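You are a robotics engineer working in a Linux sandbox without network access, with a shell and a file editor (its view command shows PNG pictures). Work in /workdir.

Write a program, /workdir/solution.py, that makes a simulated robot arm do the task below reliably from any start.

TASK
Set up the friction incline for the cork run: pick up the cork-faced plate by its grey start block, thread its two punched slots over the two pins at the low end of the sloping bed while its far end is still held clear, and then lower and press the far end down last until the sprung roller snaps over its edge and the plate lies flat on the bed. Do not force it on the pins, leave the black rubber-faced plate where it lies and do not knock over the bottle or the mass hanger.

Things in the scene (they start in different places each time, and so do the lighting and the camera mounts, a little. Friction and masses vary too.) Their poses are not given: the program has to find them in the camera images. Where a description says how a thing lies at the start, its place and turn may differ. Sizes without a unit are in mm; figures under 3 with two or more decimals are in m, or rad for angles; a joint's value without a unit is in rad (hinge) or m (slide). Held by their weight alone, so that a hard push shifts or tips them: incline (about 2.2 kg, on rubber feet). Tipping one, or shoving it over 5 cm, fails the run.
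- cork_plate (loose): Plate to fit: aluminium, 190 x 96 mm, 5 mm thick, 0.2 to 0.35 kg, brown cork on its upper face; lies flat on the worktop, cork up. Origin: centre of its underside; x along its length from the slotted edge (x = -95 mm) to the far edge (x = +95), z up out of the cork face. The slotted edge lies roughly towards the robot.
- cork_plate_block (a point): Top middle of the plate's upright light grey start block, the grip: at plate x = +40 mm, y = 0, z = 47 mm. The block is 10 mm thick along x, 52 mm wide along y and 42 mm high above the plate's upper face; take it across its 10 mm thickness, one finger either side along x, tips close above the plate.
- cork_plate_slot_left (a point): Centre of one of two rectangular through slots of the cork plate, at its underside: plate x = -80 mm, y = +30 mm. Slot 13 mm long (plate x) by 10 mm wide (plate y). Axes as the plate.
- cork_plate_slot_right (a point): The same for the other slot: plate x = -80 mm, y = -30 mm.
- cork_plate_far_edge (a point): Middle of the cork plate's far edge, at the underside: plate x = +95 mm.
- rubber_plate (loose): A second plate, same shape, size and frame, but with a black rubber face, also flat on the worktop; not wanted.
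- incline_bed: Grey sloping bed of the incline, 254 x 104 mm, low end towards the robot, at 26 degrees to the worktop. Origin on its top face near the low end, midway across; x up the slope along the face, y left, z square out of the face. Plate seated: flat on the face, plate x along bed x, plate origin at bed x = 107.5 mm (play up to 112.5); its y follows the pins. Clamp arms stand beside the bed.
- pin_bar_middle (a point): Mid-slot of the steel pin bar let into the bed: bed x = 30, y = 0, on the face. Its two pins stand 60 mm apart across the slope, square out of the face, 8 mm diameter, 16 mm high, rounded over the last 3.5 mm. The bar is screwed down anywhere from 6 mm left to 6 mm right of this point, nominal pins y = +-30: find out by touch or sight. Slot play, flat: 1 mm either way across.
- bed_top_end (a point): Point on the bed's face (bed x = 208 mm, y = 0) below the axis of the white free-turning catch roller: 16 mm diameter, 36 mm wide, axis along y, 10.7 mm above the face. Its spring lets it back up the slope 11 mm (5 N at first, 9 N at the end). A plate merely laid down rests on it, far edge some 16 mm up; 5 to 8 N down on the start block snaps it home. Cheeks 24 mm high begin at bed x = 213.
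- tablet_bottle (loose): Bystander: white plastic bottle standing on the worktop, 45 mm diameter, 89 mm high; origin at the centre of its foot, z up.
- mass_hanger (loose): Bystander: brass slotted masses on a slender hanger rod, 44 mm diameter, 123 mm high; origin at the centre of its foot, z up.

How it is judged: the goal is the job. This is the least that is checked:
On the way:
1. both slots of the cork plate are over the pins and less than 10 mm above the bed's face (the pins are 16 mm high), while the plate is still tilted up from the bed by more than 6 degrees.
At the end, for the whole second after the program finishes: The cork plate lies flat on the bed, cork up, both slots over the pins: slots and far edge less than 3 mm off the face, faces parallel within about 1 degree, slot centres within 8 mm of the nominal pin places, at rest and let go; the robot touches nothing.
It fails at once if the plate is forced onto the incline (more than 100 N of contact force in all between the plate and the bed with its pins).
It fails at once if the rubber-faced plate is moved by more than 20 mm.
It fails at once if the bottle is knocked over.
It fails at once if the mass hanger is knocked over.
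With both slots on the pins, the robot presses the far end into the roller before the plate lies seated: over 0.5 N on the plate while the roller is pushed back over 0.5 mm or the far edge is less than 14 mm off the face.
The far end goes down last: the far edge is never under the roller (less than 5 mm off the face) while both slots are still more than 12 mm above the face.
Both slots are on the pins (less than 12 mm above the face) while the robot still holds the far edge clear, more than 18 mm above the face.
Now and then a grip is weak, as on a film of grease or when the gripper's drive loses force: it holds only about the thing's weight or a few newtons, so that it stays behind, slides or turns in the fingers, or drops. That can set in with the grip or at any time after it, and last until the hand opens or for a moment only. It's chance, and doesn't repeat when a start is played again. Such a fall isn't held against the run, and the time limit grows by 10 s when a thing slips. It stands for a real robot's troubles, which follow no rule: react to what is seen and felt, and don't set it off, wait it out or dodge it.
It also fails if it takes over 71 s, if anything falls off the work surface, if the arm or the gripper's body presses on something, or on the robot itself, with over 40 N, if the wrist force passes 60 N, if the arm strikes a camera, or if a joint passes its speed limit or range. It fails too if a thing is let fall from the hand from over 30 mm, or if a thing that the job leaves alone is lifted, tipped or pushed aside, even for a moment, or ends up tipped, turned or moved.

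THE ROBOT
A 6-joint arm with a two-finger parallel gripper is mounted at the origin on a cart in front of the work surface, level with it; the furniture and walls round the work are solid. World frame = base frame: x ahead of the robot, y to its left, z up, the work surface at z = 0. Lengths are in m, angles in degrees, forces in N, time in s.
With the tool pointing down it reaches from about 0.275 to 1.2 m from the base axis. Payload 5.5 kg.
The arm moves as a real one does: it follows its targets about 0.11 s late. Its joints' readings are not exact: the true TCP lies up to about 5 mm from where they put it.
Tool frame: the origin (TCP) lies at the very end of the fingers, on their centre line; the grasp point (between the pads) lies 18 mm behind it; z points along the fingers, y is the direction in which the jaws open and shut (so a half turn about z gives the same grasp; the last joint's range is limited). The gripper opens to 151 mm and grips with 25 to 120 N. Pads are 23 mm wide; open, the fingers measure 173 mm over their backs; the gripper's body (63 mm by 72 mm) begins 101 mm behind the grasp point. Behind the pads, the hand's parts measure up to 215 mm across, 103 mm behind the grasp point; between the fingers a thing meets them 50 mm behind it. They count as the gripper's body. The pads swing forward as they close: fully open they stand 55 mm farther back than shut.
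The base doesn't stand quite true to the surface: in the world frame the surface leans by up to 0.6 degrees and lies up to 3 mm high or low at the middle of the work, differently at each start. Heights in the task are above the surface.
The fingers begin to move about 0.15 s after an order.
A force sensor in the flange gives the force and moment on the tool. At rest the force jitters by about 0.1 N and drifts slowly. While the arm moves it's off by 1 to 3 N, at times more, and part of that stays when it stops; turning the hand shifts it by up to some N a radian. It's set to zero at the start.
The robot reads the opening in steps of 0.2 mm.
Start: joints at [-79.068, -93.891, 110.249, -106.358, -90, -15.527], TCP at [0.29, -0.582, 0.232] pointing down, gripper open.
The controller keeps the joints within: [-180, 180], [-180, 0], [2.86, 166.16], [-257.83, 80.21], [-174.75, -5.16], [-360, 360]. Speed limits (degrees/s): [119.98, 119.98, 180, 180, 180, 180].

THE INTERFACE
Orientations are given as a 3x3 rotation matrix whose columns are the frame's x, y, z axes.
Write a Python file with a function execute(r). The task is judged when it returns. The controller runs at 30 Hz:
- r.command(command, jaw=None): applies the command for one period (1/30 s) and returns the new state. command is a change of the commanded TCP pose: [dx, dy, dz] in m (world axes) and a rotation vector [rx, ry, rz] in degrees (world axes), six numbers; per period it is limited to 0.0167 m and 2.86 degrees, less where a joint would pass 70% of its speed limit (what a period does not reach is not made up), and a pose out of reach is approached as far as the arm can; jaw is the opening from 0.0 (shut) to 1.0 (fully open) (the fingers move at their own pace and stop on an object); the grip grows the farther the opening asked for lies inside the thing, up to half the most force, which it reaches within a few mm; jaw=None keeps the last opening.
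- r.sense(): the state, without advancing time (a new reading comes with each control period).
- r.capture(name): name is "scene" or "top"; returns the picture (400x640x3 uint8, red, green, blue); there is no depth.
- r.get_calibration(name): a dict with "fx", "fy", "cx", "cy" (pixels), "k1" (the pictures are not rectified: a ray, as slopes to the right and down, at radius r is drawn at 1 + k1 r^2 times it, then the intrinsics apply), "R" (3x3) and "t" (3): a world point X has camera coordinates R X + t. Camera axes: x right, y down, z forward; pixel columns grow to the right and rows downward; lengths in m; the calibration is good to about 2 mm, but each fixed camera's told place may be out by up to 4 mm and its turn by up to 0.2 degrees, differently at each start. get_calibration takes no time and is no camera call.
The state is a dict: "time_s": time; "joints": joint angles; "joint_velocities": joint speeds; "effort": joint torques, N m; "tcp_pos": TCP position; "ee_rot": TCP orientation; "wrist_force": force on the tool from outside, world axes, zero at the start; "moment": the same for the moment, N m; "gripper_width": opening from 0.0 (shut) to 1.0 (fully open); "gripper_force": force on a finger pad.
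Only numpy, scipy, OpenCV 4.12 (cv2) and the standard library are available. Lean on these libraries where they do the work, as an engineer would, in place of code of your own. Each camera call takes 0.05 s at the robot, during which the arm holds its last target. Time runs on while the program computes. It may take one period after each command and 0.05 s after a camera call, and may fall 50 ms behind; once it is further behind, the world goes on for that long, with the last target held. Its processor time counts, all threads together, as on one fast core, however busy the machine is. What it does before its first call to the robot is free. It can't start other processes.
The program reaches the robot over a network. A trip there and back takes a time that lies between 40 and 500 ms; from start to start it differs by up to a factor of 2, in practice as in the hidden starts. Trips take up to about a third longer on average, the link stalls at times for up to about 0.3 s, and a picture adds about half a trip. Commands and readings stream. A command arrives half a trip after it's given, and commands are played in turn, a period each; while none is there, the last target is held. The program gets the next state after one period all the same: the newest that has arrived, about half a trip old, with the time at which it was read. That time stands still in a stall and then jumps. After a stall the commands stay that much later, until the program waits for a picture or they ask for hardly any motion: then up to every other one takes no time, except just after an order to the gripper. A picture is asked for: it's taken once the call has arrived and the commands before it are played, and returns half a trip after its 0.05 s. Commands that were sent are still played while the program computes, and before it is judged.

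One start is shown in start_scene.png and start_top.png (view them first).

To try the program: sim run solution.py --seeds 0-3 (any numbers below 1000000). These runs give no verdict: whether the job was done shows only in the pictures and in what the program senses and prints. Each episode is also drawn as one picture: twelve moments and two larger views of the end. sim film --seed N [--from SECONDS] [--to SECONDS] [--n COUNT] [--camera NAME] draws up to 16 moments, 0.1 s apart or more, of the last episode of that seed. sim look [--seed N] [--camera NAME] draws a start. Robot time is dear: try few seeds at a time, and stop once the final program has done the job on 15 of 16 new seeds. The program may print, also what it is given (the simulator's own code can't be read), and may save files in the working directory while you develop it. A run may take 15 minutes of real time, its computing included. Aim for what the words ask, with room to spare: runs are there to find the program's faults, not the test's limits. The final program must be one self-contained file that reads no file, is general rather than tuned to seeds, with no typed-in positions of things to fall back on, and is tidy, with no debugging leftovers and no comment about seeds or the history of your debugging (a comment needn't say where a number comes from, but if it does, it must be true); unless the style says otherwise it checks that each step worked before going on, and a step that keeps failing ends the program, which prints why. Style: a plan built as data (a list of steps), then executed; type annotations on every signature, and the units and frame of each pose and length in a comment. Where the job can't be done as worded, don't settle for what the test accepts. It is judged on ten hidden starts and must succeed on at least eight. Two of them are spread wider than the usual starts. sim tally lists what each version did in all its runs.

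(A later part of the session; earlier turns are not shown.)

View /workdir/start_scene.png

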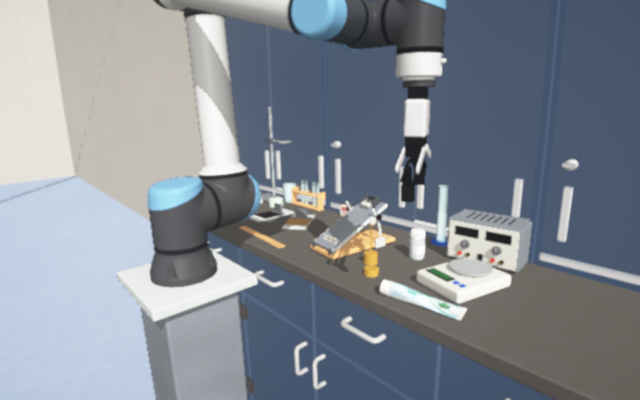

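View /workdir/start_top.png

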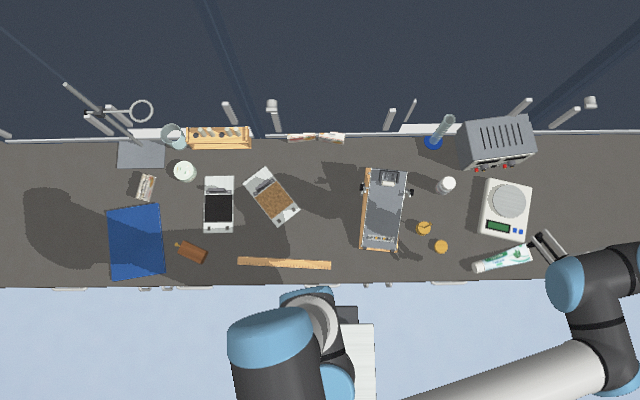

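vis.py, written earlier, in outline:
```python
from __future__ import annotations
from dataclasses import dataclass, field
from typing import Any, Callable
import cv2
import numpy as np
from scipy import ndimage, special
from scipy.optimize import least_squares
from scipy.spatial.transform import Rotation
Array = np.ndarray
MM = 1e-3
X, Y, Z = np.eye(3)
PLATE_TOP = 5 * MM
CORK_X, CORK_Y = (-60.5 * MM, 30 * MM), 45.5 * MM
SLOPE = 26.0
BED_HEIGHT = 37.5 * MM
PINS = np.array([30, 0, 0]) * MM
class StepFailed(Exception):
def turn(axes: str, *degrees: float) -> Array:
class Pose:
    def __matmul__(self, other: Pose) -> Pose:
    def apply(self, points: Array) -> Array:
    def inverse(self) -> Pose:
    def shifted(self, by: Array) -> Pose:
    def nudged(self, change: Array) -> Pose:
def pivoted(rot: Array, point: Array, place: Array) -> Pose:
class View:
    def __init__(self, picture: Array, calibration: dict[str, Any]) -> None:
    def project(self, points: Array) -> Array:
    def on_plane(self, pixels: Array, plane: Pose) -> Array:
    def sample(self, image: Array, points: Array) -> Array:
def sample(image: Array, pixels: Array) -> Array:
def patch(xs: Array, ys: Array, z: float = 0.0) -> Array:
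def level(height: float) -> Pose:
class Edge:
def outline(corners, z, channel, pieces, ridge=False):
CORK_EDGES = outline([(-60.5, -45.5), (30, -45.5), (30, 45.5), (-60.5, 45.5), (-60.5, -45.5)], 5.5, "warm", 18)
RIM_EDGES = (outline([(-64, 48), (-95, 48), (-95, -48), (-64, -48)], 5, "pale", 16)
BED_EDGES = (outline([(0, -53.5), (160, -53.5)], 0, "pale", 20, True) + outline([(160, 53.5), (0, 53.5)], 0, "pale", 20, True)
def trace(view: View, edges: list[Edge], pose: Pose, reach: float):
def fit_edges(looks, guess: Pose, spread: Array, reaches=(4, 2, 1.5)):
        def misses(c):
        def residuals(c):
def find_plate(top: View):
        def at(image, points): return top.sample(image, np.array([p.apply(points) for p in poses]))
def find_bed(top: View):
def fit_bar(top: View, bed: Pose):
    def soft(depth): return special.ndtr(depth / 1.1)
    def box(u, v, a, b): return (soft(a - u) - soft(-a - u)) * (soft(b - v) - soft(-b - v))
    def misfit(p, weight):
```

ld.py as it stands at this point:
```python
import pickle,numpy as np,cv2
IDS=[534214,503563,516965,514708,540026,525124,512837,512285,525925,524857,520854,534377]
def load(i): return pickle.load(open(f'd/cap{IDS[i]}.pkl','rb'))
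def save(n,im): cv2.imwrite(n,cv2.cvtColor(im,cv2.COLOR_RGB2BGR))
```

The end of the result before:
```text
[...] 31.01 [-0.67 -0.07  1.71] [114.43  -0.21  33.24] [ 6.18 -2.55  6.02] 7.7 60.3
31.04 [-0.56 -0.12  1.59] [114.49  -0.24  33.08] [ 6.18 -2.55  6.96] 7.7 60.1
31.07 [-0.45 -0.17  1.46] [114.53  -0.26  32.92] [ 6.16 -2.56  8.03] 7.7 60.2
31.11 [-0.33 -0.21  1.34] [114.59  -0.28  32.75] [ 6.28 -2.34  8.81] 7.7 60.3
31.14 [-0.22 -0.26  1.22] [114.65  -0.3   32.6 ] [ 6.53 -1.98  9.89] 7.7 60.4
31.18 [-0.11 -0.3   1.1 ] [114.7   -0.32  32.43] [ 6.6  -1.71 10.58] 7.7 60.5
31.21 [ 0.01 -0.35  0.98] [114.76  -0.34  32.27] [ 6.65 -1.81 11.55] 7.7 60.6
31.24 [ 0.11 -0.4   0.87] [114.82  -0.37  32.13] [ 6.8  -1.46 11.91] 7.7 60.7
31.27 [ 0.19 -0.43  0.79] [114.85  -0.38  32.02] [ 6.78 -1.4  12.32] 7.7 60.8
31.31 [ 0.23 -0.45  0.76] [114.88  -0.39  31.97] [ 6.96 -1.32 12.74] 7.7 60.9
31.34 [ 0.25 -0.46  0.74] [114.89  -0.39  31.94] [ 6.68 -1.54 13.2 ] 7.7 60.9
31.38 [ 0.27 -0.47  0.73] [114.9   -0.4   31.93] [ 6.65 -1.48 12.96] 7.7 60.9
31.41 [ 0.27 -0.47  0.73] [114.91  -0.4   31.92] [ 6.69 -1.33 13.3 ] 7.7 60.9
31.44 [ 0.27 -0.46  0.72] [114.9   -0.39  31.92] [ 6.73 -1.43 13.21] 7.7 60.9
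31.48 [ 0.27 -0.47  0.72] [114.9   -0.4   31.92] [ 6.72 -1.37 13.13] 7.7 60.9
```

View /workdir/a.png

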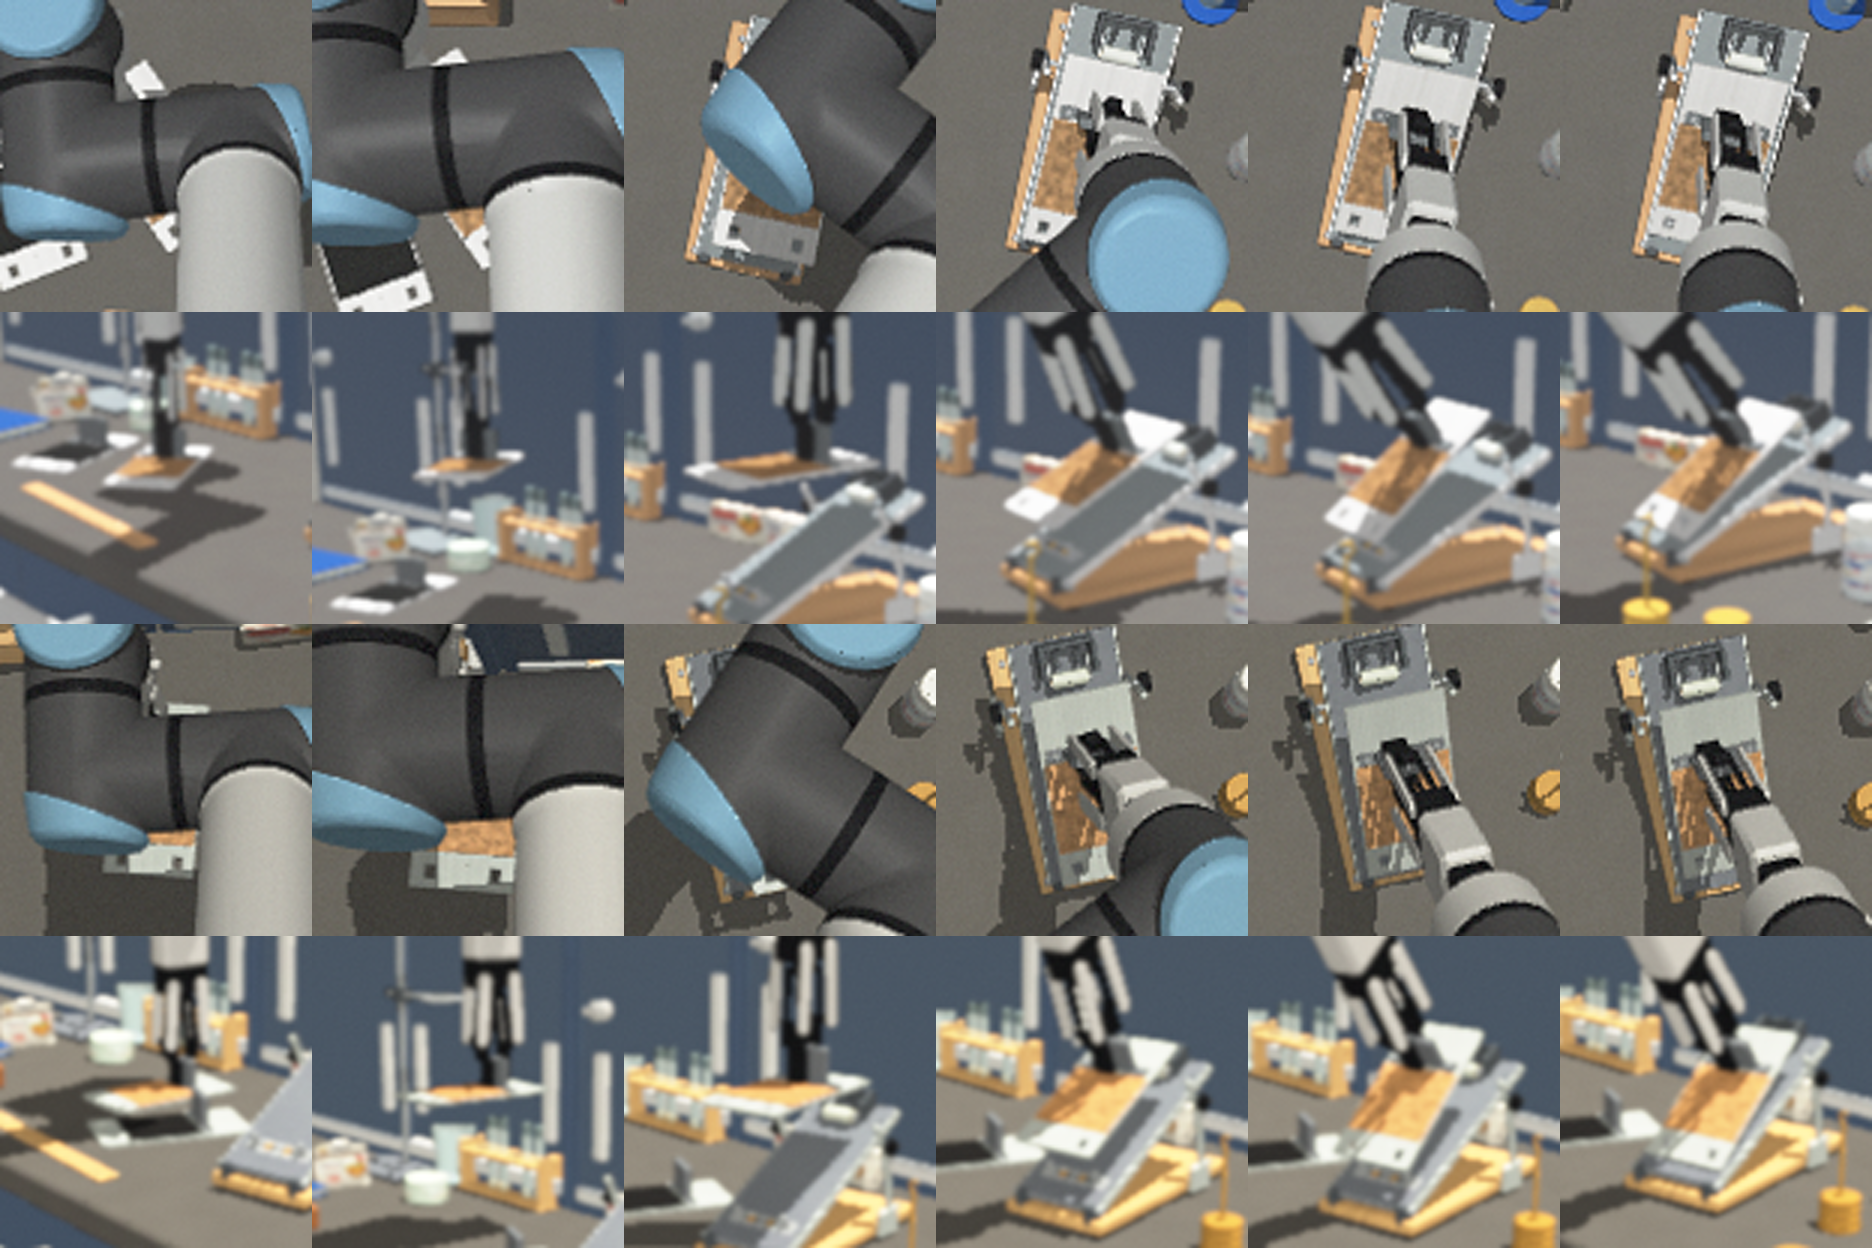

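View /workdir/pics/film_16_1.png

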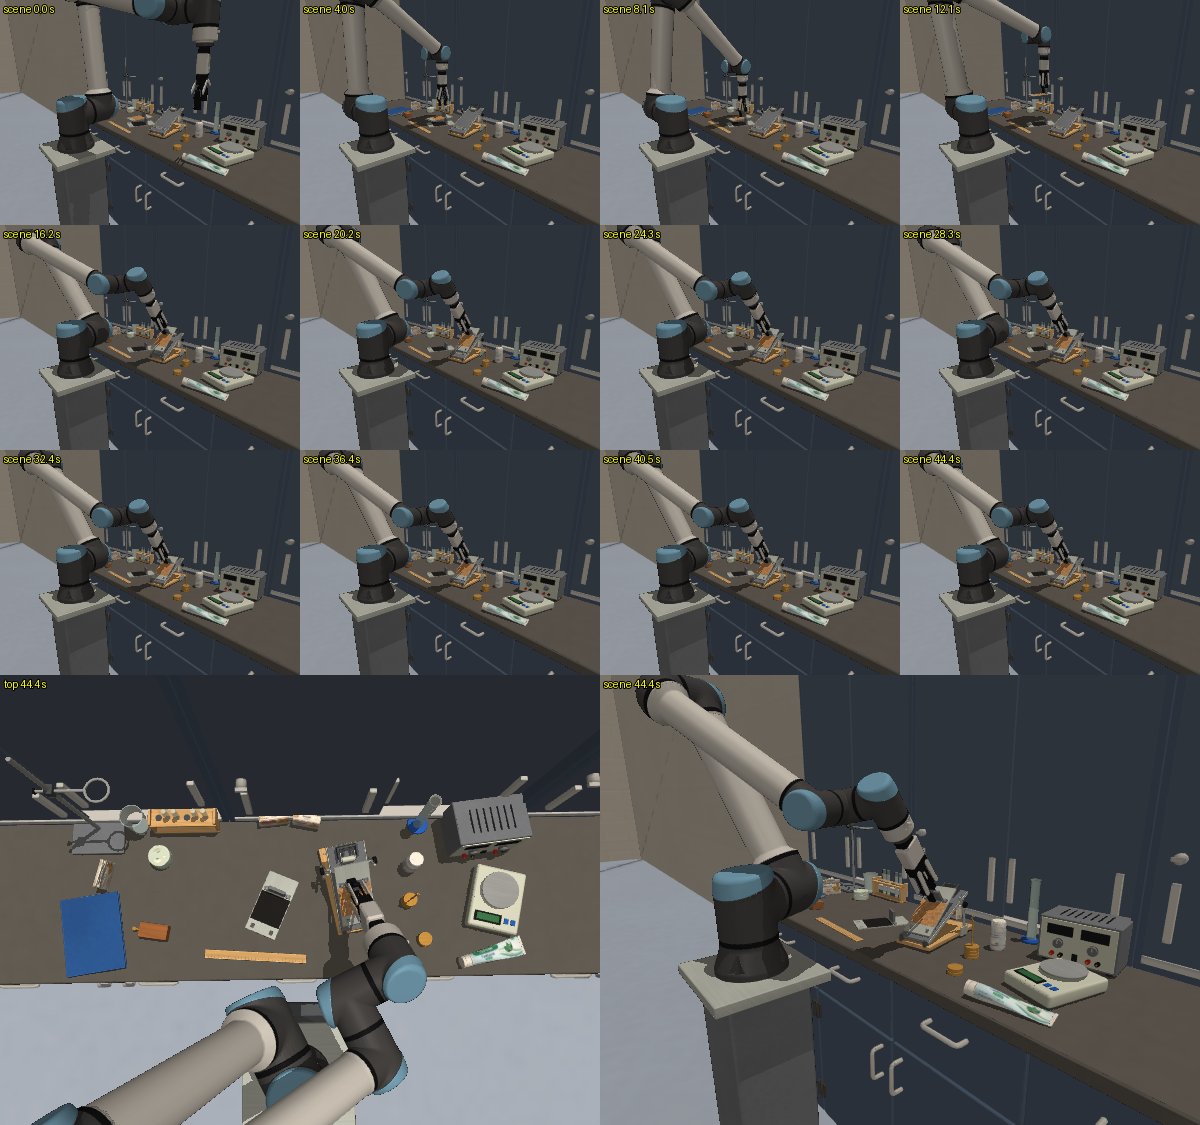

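```bash
cd /workdir; cat > kin.py <<'E'
from vis import *
import pickle
d=[.1807,0,0,.17415,.11985,.11655];a=[0,-.6127,-.57155,0,0,0];al=np.radians([90,0,0,90,-90,0])
def fk(q,L=0):
    T=np.diag([-1.,-1,1,1])
    for i in range(6):
        c,s=np.cos(np.radians(q[i])),np.sin(np.radians(q[i]));ca,sa=np.cos(al[i]),np.sin(al[i])
        T=T@np.array([[c,-s*ca,s*sa,a[i]*c],[s,c*ca,-c*sa,a[i]*s],[0,sa,ca,d[i]],[0,0,0,1]])
    return Pose(T[:3,:3],T[:3,3]+L*T[:3,2])
q0=np.array([-79.068,-93.891,110.249,-106.358,-90,-15.527]);p=fk(q0);print(p);L=p.pos[2]-.232;print(L)
def ik(P,q):
    def f(q):
        F=fk(q,L); return np.r_[F.pos-P.pos,.3*Rotation.from_matrix(F.rot@P.rot.T).as_rotvec()]
    r=least_squares(f,q);return r.x,r.cost
g=Pose(np.array([[0,-1,0],[-1,0,0],[0,0,-1.]]),np.array([40,0,7])*MM)
for x,y,yaw in [(.42,-.18,10),(.329,-.259,-13),(.348,-.247,-4),(.38,-.19,6),(.41,-.14,-8),(.38,-.12,-15),(.33,-.15,0),(.33,-.2,-15),(.33,-.2,15)]:
    b=Pose(turn('ZY',yaw,-26),np.array([x,y,.0375]))
    for t,xx,z in((10,30,0),(10,58,45),(0,30,0),(0,30,80)):
        P=b@pivoted(turn('Y',-t),np.array([-.08,0,0]),np.array([xx,0,z])*MM)@g
        q,c=ik(P,np.array([-60,-115,148,-137,-54,24.])); w=P.pos-(L+d[5])*P.rot[:,2]
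        print(x,y,yaw,t,z,q.round(),round(c,6),np.hypot(*w[:2]).round(3))
E
python3 kin.py
cat > t3.py <<'E'
from ld import *
from vis import *
np.set_printoptions(suppress=True,linewidth=150)
ims=[]
for i in (0,1):
    LOG,PICS,MARK,c,c2,pr,pp=pickle.load(open(f'd/e1_{IDS[i]}.pk','rb')); pins=Pose(pr,pp)
    for n,t,s,R,p,eR,ep in PICS[3:]:
        e=Pose(eR,ep); top=View(t,c); sc=View(s,c2)
        for name,looks in (('top',[(top,CORK_EDGES+RIM_EDGES)]),('scene',[(sc,CORK_EDGES+RIM_EDGES)]),('both',[(top,CORK_EDGES+RIM_EDGES),(sc,CORK_EDGES+RIM_EDGES)])):
            q,fr,m=fit_edges(looks,e,np.array([.008,.008,.008,3,3,3]))
            dl=e.inverse()@q
            print(i,n,name,(dl.apply(np.array([-.08,0,0]))*1e3+[80,0,0]).round(1),Rotation.from_matrix(dl.rot).as_rotvec(degrees=True).round(1),round(fr,2))
            if n=='t12' and name!='both':
                v=looks[0][0]; u=v.project(ep).astype(int)-45; K=10
                im=cv2.resize(v.rgb[u[1]:u[1]+90,u[0]:u[0]+90].astype(np.uint8),None,fx=K,fy=K,interpolation=cv2.INTER_CUBIC)
                for ed in looks[0][1]:
                    a,b=((v.project(q.apply(np.array([ed.start,ed.end])))-u+.5)*K).astype(int); cv2.line(im,a,b,(0,255,0),1)
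                for px in trace(v,looks[0][1],q,1.5)[1]: cv2.circle(im,((px-u+.5)*K).astype(int),3,(255,0,0),-1)
                ims.append(im)
save('a.png',np.vstack([np.hstack(ims[:2]),np.hstack(ims[2:])]))
for L in LOG[::2]:
    t=L['time_s']
    if 27<t<31.6: 
        c=pp+pr[:,2]*.005; Lf=.307; fl=L['tcp_pos']-Lf*L['ee_rot'][:,2]
        print(round(t,2),((L['tcp_pos']-pp)@pr*1e3).round(2),(L['wrist_force']@pr).round(2),(L['moment']@L['ee_rot']).round(3))
E
python3 t3.py
```

View /workdir/a.png

```text
Pose(rot=array([[-8.95253425e-01, -4.45557297e-01,  1.59677688e-16],
       [-4.45557297e-01,  8.95253425e-01, -2.18130583e-16],
       [-6.40152283e-17, -2.27072993e-16, -1.00000000e+00]]), pos=array([ 0.28983704, -0.5822881 ,  0.5144674 ]))
0.2824674016257668
0.42 -0.18 10 10 0 [ -61. -117.  149. -135.  -56.  -67.] 0.0 0.366
0.42 -0.18 10 10 45 [ -61. -120.  145. -128.  -56.  -66.] 0.0 0.37
0.42 -0.18 10 0 0 [ -51. -110.  144. -137.  -67.  -58.] 0.0 0.421
0.42 -0.18 10 0 80 [ -56. -119.  140. -122.  -66.  -63.] 0.0 0.394
0.329 -0.259 -13 10 0 [ -80. -126.  153. -133.  -57.  -62.] 0.0 0.319
0.329 -0.259 -13 10 45 [ -79. -128.  148. -126.  -58.  -61.] 0.0 0.323
0.329 -0.259 -13 0 0 [ -68. -116.  147. -137.  -69.  -52.] 0.0 0.38
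0.329 -0.259 -13 0 80 [ -74. -126.  143. -120.  -68.  -58.] 0.0 0.35
0.348 -0.247 -4 10 0 [ -77. -123.  151. -130.  -56.  -69.] 0.0 0.334
0.348 -0.247 -4 10 45 [ -76. -126.  147. -123.  -56.  -68.] 0.0 0.338
0.348 -0.247 -4 0 0 [ -65. -115.  146. -135.  -67.  -58.] 0.0 0.391
0.348 -0.247 -4 0 80 [ -71. -124.  142. -118.  -66.  -64.] 0.0 0.362
0.38 -0.19 6 10 0 [ -69. -124.  151. -128.  -55.  -71.] 0.0 0.334
0.38 -0.19 6 10 45 [ -68. -127.  146. -121.  -56.  -70.] 0.0 0.338
0.38 -0.19 6 0 0 [ -57. -115.  146. -134.  -67.  -60.] 0.0 0.389
0.38 -0.19 6 0 80 [ -62. -125.  142. -117.  -66.  -66.] 0.0 0.361
0.41 -0.14 -8 10 0 [ -56. -121.  154. -149.  -64.  -41.] 0.0 0.321
0.41 -0.14 -8 10 45 [ -55. -125.  149. -141.  -65.  -41.] 0.0 0.327
0.41 -0.14 -8 0 0 [ -46. -113.  147. -145.  -74.  -36.] 0.0 0.391
0.41 -0.14 -8 0 80 [ -50. -124.  143. -129.  -73.  -39.] 0.0 0.357
0.38 -0.12 -15 10 0 [ -56. -129.  157. -146.  -67.  -35.] 0.0 0.284
0.38 -0.12 -15 10 45 [ -55. -132.  152. -138.  -68.  -35.] 0.0 0.289
0.38 -0.12 -15 0 0 [ -47. -118.  150. -144.  -77.  -29.] 0.0 0.355
0.38 -0.12 -15 0 80 [ -51. -130.  146. -127.  -75.  -33.] 0.0 0.32
0.33 -0.15 0 10 0 [ -76. -141.  155. -113.  -55.  -73.] 0.0 0.262
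0.33 -0.15 0 10 45 [ -75. -142.  150. -109.  -55.  -72.] 0.0 0.267
0.33 -0.15 0 0 0 [ -60. -127.  151. -128.  -68.  -57.] 0.0 0.324
0.33 -0.15 0 0 80 [ -67. -137.  145. -109.  -66.  -65.] 0.0 0.293
0.33 -0.2 -15 10 0 [ -77. -135.  156. -130.  -59.  -56.] 0.0 0.278
0.33 -0.2 -15 10 45 [ -75. -136.  151. -124.  -59.  -55.] 0.0 0.283
0.33 -0.2 -15 0 0 [ -64. -121.  150. -136.  -71.  -46.] 0.0 0.345
0.33 -0.2 -15 0 80 [ -69. -133.  145. -118.  -69.  -51.] 0.0 0.312
0.33 -0.2 15 10 0 [ -80. -130.  150. -107.  -54.  -96.] 0.0 0.318
0.33 -0.2 15 10 45 [ -78. -132.  145. -101.  -54.  -94.] 0.0 0.32
0.33 -0.2 15 0 0 [ -65. -122.  147. -120.  -64.  -79.] 0.0 0.357
0.33 -0.2 15 0 80 [ -72. -130.  141. -103.  -64.  -87.] 0.0 0.337
0 t0 top [2.9 3.6 8.9] [-2.2 -1.6 -0.4] 0.59
0 t0 scene [ -3.7 -11.8   9.4] [ 1.7 -0.1  0.1] 0.72
0 t0 both [1.5 3.  0.7] [ 2.3 -0.7 -0.3] 0.6
0 t12 top [3.6 3.8 6.8] [-1.5  1.6 -0.7] 0.62
0 t12 scene [ -4.6 -18.2  14. ] [ 1.  -0.1 -0.1] 0.85
0 t12 both [ 2.8  3.3 -0. ] [ 1.7 -0.3 -0.5] 0.65
0 t12up top [ 8.4  5.  12.7] [ 1.5 -1.6 -0.7] 0.62
0 t12up scene [ -4.6 -15.6  12.8] [ 1.4 -0.1 -0.4] 0.82
0 t12up both [ 2.5  3.3 -0.2] [ 1.9 -0.4 -0.6] 0.65
0 in top [ 6.4  3.7 13.4] [ 1.   1.  -0.6] 0.56
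0 in scene [ -2.6 -16.2  18. ] [ 0.2  2.4 -1.3] 0.82
0 in both [2.8 2.7 4.1] [ 1.9  1.5 -0.7] 0.64
1 t0 top [-0.7  3.2  4.3] [-0.5  1.3 -0.4] 0.64
1 t0 scene [ -8.  -15.4  10.4] [ 1.8 -0.2  1.2] 0.72
1 t0 both [-0.5  2.8  2.9] [-0.2 -0.4  0. ] 0.51
1 t12 top [1.2 3.  4.4] [ 1.   0.7 -0.4] 0.69
1 t12 scene [-1.2 -9.2  3.7] [ 2.  -1.   0.7] 0.74
1 t12 both [1.  2.9 3. ] [ 1.3  0.  -0.3] 0.55
1 t12up top [2.2 3.4 7.5] [ 0.3  0.9 -0.3] 0.72
1 t12up scene [ -6.7 -14.5  12.9] [ 1.4 -0.2  0. ] 0.79
1 t12up both [ 1.3  1.  -1.8] [-3.2 -1.4  0.2] 0.55
1 in top [1.3 1.9 8.7] [-0.2  2.4 -0.2] 0.69
1 in scene [ -5.1 -14.7  16. ] [1.1 1.4 0.2] 0.82
1 in both [1.2 1.  4.9] [-0.5  0.8  0.2] 0.55
27.05 [116.     0.2   52.56] [-4.91 -0.39 -0.64] [-2.578  0.032  0.057]
27.12 [115.99   0.2   52.56] [-4.83 -0.36 -0.78] [-2.585  0.032  0.045]
27.19 [116.     0.2   52.56] [-4.88 -0.38 -0.7 ] [-2.587  0.035  0.058]
27.26 [116.     0.21  52.56] [-5.17 -0.59 -0.86] [-2.584  0.031  0.059]
27.32 [116.03   0.23  52.52] [-4.84 -0.49 -0.61] [-2.581  0.025  0.043]
27.39 [116.03   0.21  52.24] [-5.06 -0.21 -0.71] [-2.583  0.03   0.059]
27.46 [116.02   0.2   51.87] [-5.31 -0.46 -0.81] [-2.584  0.036  0.074]
27.52 [116.01   0.2   51.48] [-5.28 -0.53 -0.53] [-2.587  0.034  0.058]
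27.58 [116.     0.2   51.12] [-5.19 -0.25 -0.53] [-2.573  0.043  0.064]
27.65 [116.     0.2   50.72] [-5.2  -0.49 -0.83] [-2.572  0.044  0.052]
27.73 [116.     0.21  50.27] [-5.04 -0.26 -0.67] [-2.577  0.039  0.061]
27.78 [116.     0.2   49.92] [-5.13 -0.24 -0.34] [-2.578  0.052  0.052]
27.85 [116.     0.2   49.52] [-5.09 -0.11 -0.52] [-2.589  0.042  0.054]
27.93 [116.     0.2   49.08] [-5.05 -0.29 -0.44] [-2.595  0.042  0.06 ]
27.99 [116.     0.21  48.67] [-4.94 -0.14 -0.62] [-2.588  0.036  0.059]
28.05 [116.     0.21  48.32] [-4.83 -0.32 -0.68] [-2.593  0.027  0.053]
28.12 [116.     0.21  47.92] [-4.78 -0.37 -0.54] [-2.588  0.039  0.05 ]
28.19 [116.     0.21  47.48] [-4.95 -0.26 -0.71] [-2.588  0.026  0.056]
28.25 [116.     0.21  47.12] [-5.11 -0.58 -0.71] [-2.568  0.03   0.058]
28.32 [116.     0.22  46.72] [-4.85 -0.67 -0.71] [-2.589  0.04   0.064]
28.39 [116.     0.21  46.27] [-4.88 -0.93 -0.61] [-2.597  0.026  0.044]
28.45 [116.     0.21  45.93] [-5.08 -0.67 -0.51] [-2.58   0.04   0.054]
28.52 [116.     0.21  45.53] [-4.84 -0.79 -0.35] [-2.574  0.035  0.065]
28.59 [116.     0.21  45.08] [-5.08 -0.57 -0.35] [-2.582  0.038  0.051]
28.65 [116.01   0.19  44.74] [-5.41 -0.74 -0.08] [-2.61   0.075  0.057]
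28.72 [116.02   0.18  44.35] [-5.28 -0.61  0.17] [-2.63   0.095  0.049]
28.78 [116.03   0.14  43.98] [-5.07 -1.05 -0.08] [-2.7    0.244  0.004]
28.85 [116.05   0.11  43.6 ] [-5.22 -1.42 -0.52] [-2.598  0.413 -0.047]
28.92 [116.05   0.09  43.21] [-5.27 -1.38 -0.47] [-2.592  0.434 -0.05 ]
28.98 [116.05   0.08  42.81] [-5.07 -1.35 -0.46] [-2.587  0.45  -0.074]
29.06 [116.05   0.07  42.37] [-5.08 -1.32 -0.62] [-2.601  0.461 -0.071]
29.12 [116.05   0.06  41.98] [-4.94 -1.1  -0.58] [-2.579  0.478 -0.069]
29.18 [116.05   0.06  41.63] [-5.06 -1.12 -0.21] [-2.586  0.485 -0.074]
29.26 [116.06   0.06  41.18] [-5.27 -1.43 -0.4 ] [-2.599  0.518 -0.087]
29.32 [116.05   0.06  40.83] [-5.28 -1.58 -0.2 ] [-2.597  0.501 -0.078]
29.39 [116.06   0.05  40.38] [-5.07 -1.4  -0.08] [-2.597  0.532 -0.069]
29.46 [116.06   0.05  39.99] [-5.03 -1.65 -0.09] [-2.59   0.522 -0.098]
29.52 [116.06   0.05  39.64] [-5.07 -1.55 -0.2 ] [-2.595  0.547 -0.098]
29.58 [116.06   0.04  39.24] [-5.01 -1.84 -0.21] [-2.595  0.551 -0.096]
29.65 [116.07   0.04  38.85] [-5.17 -1.74 -0.18] [-2.598  0.556 -0.095]
29.72 [116.06   0.04  38.44] [-5.03 -1.74 -0.04] [-2.601  0.565 -0.106]
29.79 [116.07   0.03  38.  ] [-5.34 -1.71 -0.18] [-2.598  0.573 -0.105]
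29.85 [116.07   0.03  37.65] [-5.06 -1.87 -0.29] [-2.606  0.594 -0.101]
29.92 [116.07   0.03  37.26] [-5.2  -2.11 -0.06] [-2.603  0.587 -0.114]
29.98 [116.07   0.02  36.85] [-5.2  -1.85 -0.36] [-2.59   0.609 -0.108]
30.06 [116.07   0.02  36.41] [-5.12 -1.92  0.16] [-2.588  0.619 -0.118]
30.12 [116.07   0.02  36.01] [-5.16 -1.75  0.08] [-2.601  0.617 -0.112]
30.18 [116.07   0.02  35.66] [-5.55 -1.61 -0.18] [-2.602  0.647 -0.123]
30.25 [116.08   0.01  35.26] [-5.19 -1.54 -0.04] [-2.595  0.621 -0.118]
30.32 [116.08   0.01  34.87] [-5.29 -1.66 -0.12] [-2.594  0.648 -0.132]
30.38 [116.08   0.01  34.47] [-5.03 -1.63 -0.01] [-2.606  0.656 -0.128]
30.45 [116.08   0.    34.07] [-4.85 -1.65 -0.42] [-2.588  0.672 -0.12 ]
30.52 [116.08   0.    33.67] [-5.05 -1.85 -0.34] [-2.594  0.669 -0.132]
30.58 [116.09  -0.01  33.28] [-4.54 -1.74  0.22] [-2.509  0.651 -0.128]
30.66 [116.13  -0.04  32.87] [-4.7  -1.74  0.72] [-2.461  0.626 -0.112]
30.72 [116.16  -0.06  32.54] [-4.5  -1.45  1.31] [-2.435  0.597 -0.104]
30.78 [116.19  -0.11  32.19] [-4.51 -1.5   2.29] [-2.419  0.577 -0.103]
30.85 [116.24  -0.15  31.84] [-4.34 -1.68  3.1 ] [-2.376  0.55  -0.106]
30.93 [116.29  -0.21  31.44] [-3.95 -1.65  4.01] [-2.357  0.489 -0.078]
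30.98 [116.35  -0.28  31.16] [-3.7  -1.66  5.4 ] [-2.336  0.428 -0.07 ]
31.05 [116.42  -0.36  30.84] [-3.85 -0.94  7.1 ] [-2.312  0.274 -0.041]
31.12 [116.48  -0.43  30.56] [-3.5  -0.68  8.61] [-2.302  0.142  0.009]
31.19 [116.52  -0.47  30.45] [-3.56 -0.48  9.18] [-2.35   0.06   0.033]
31.25 [116.53  -0.48  30.43] [-3.47 -0.25  9.35] [-2.371  0.025  0.036]
31.32 [116.53  -0.48  30.42] [-3.49 -0.17  9.55] [-2.391  0.01   0.011]
31.38 [116.53  -0.48  30.42] [-3.62 -0.62  9.42] [-2.389  0.011  0.027]
31.45 [116.53  -0.48  30.42] [-3.79 -0.35  9.59] [-2.379 -0.     0.038]
31.52 [116.53  -0.49  30.42] [-3.46 -0.41  9.72] [-2.375  0.005  0.034]
31.58 [116.53  -0.48  30.42] [-3.67 -0.38  9.5 ] [-2.391  0.01   0.032]
```

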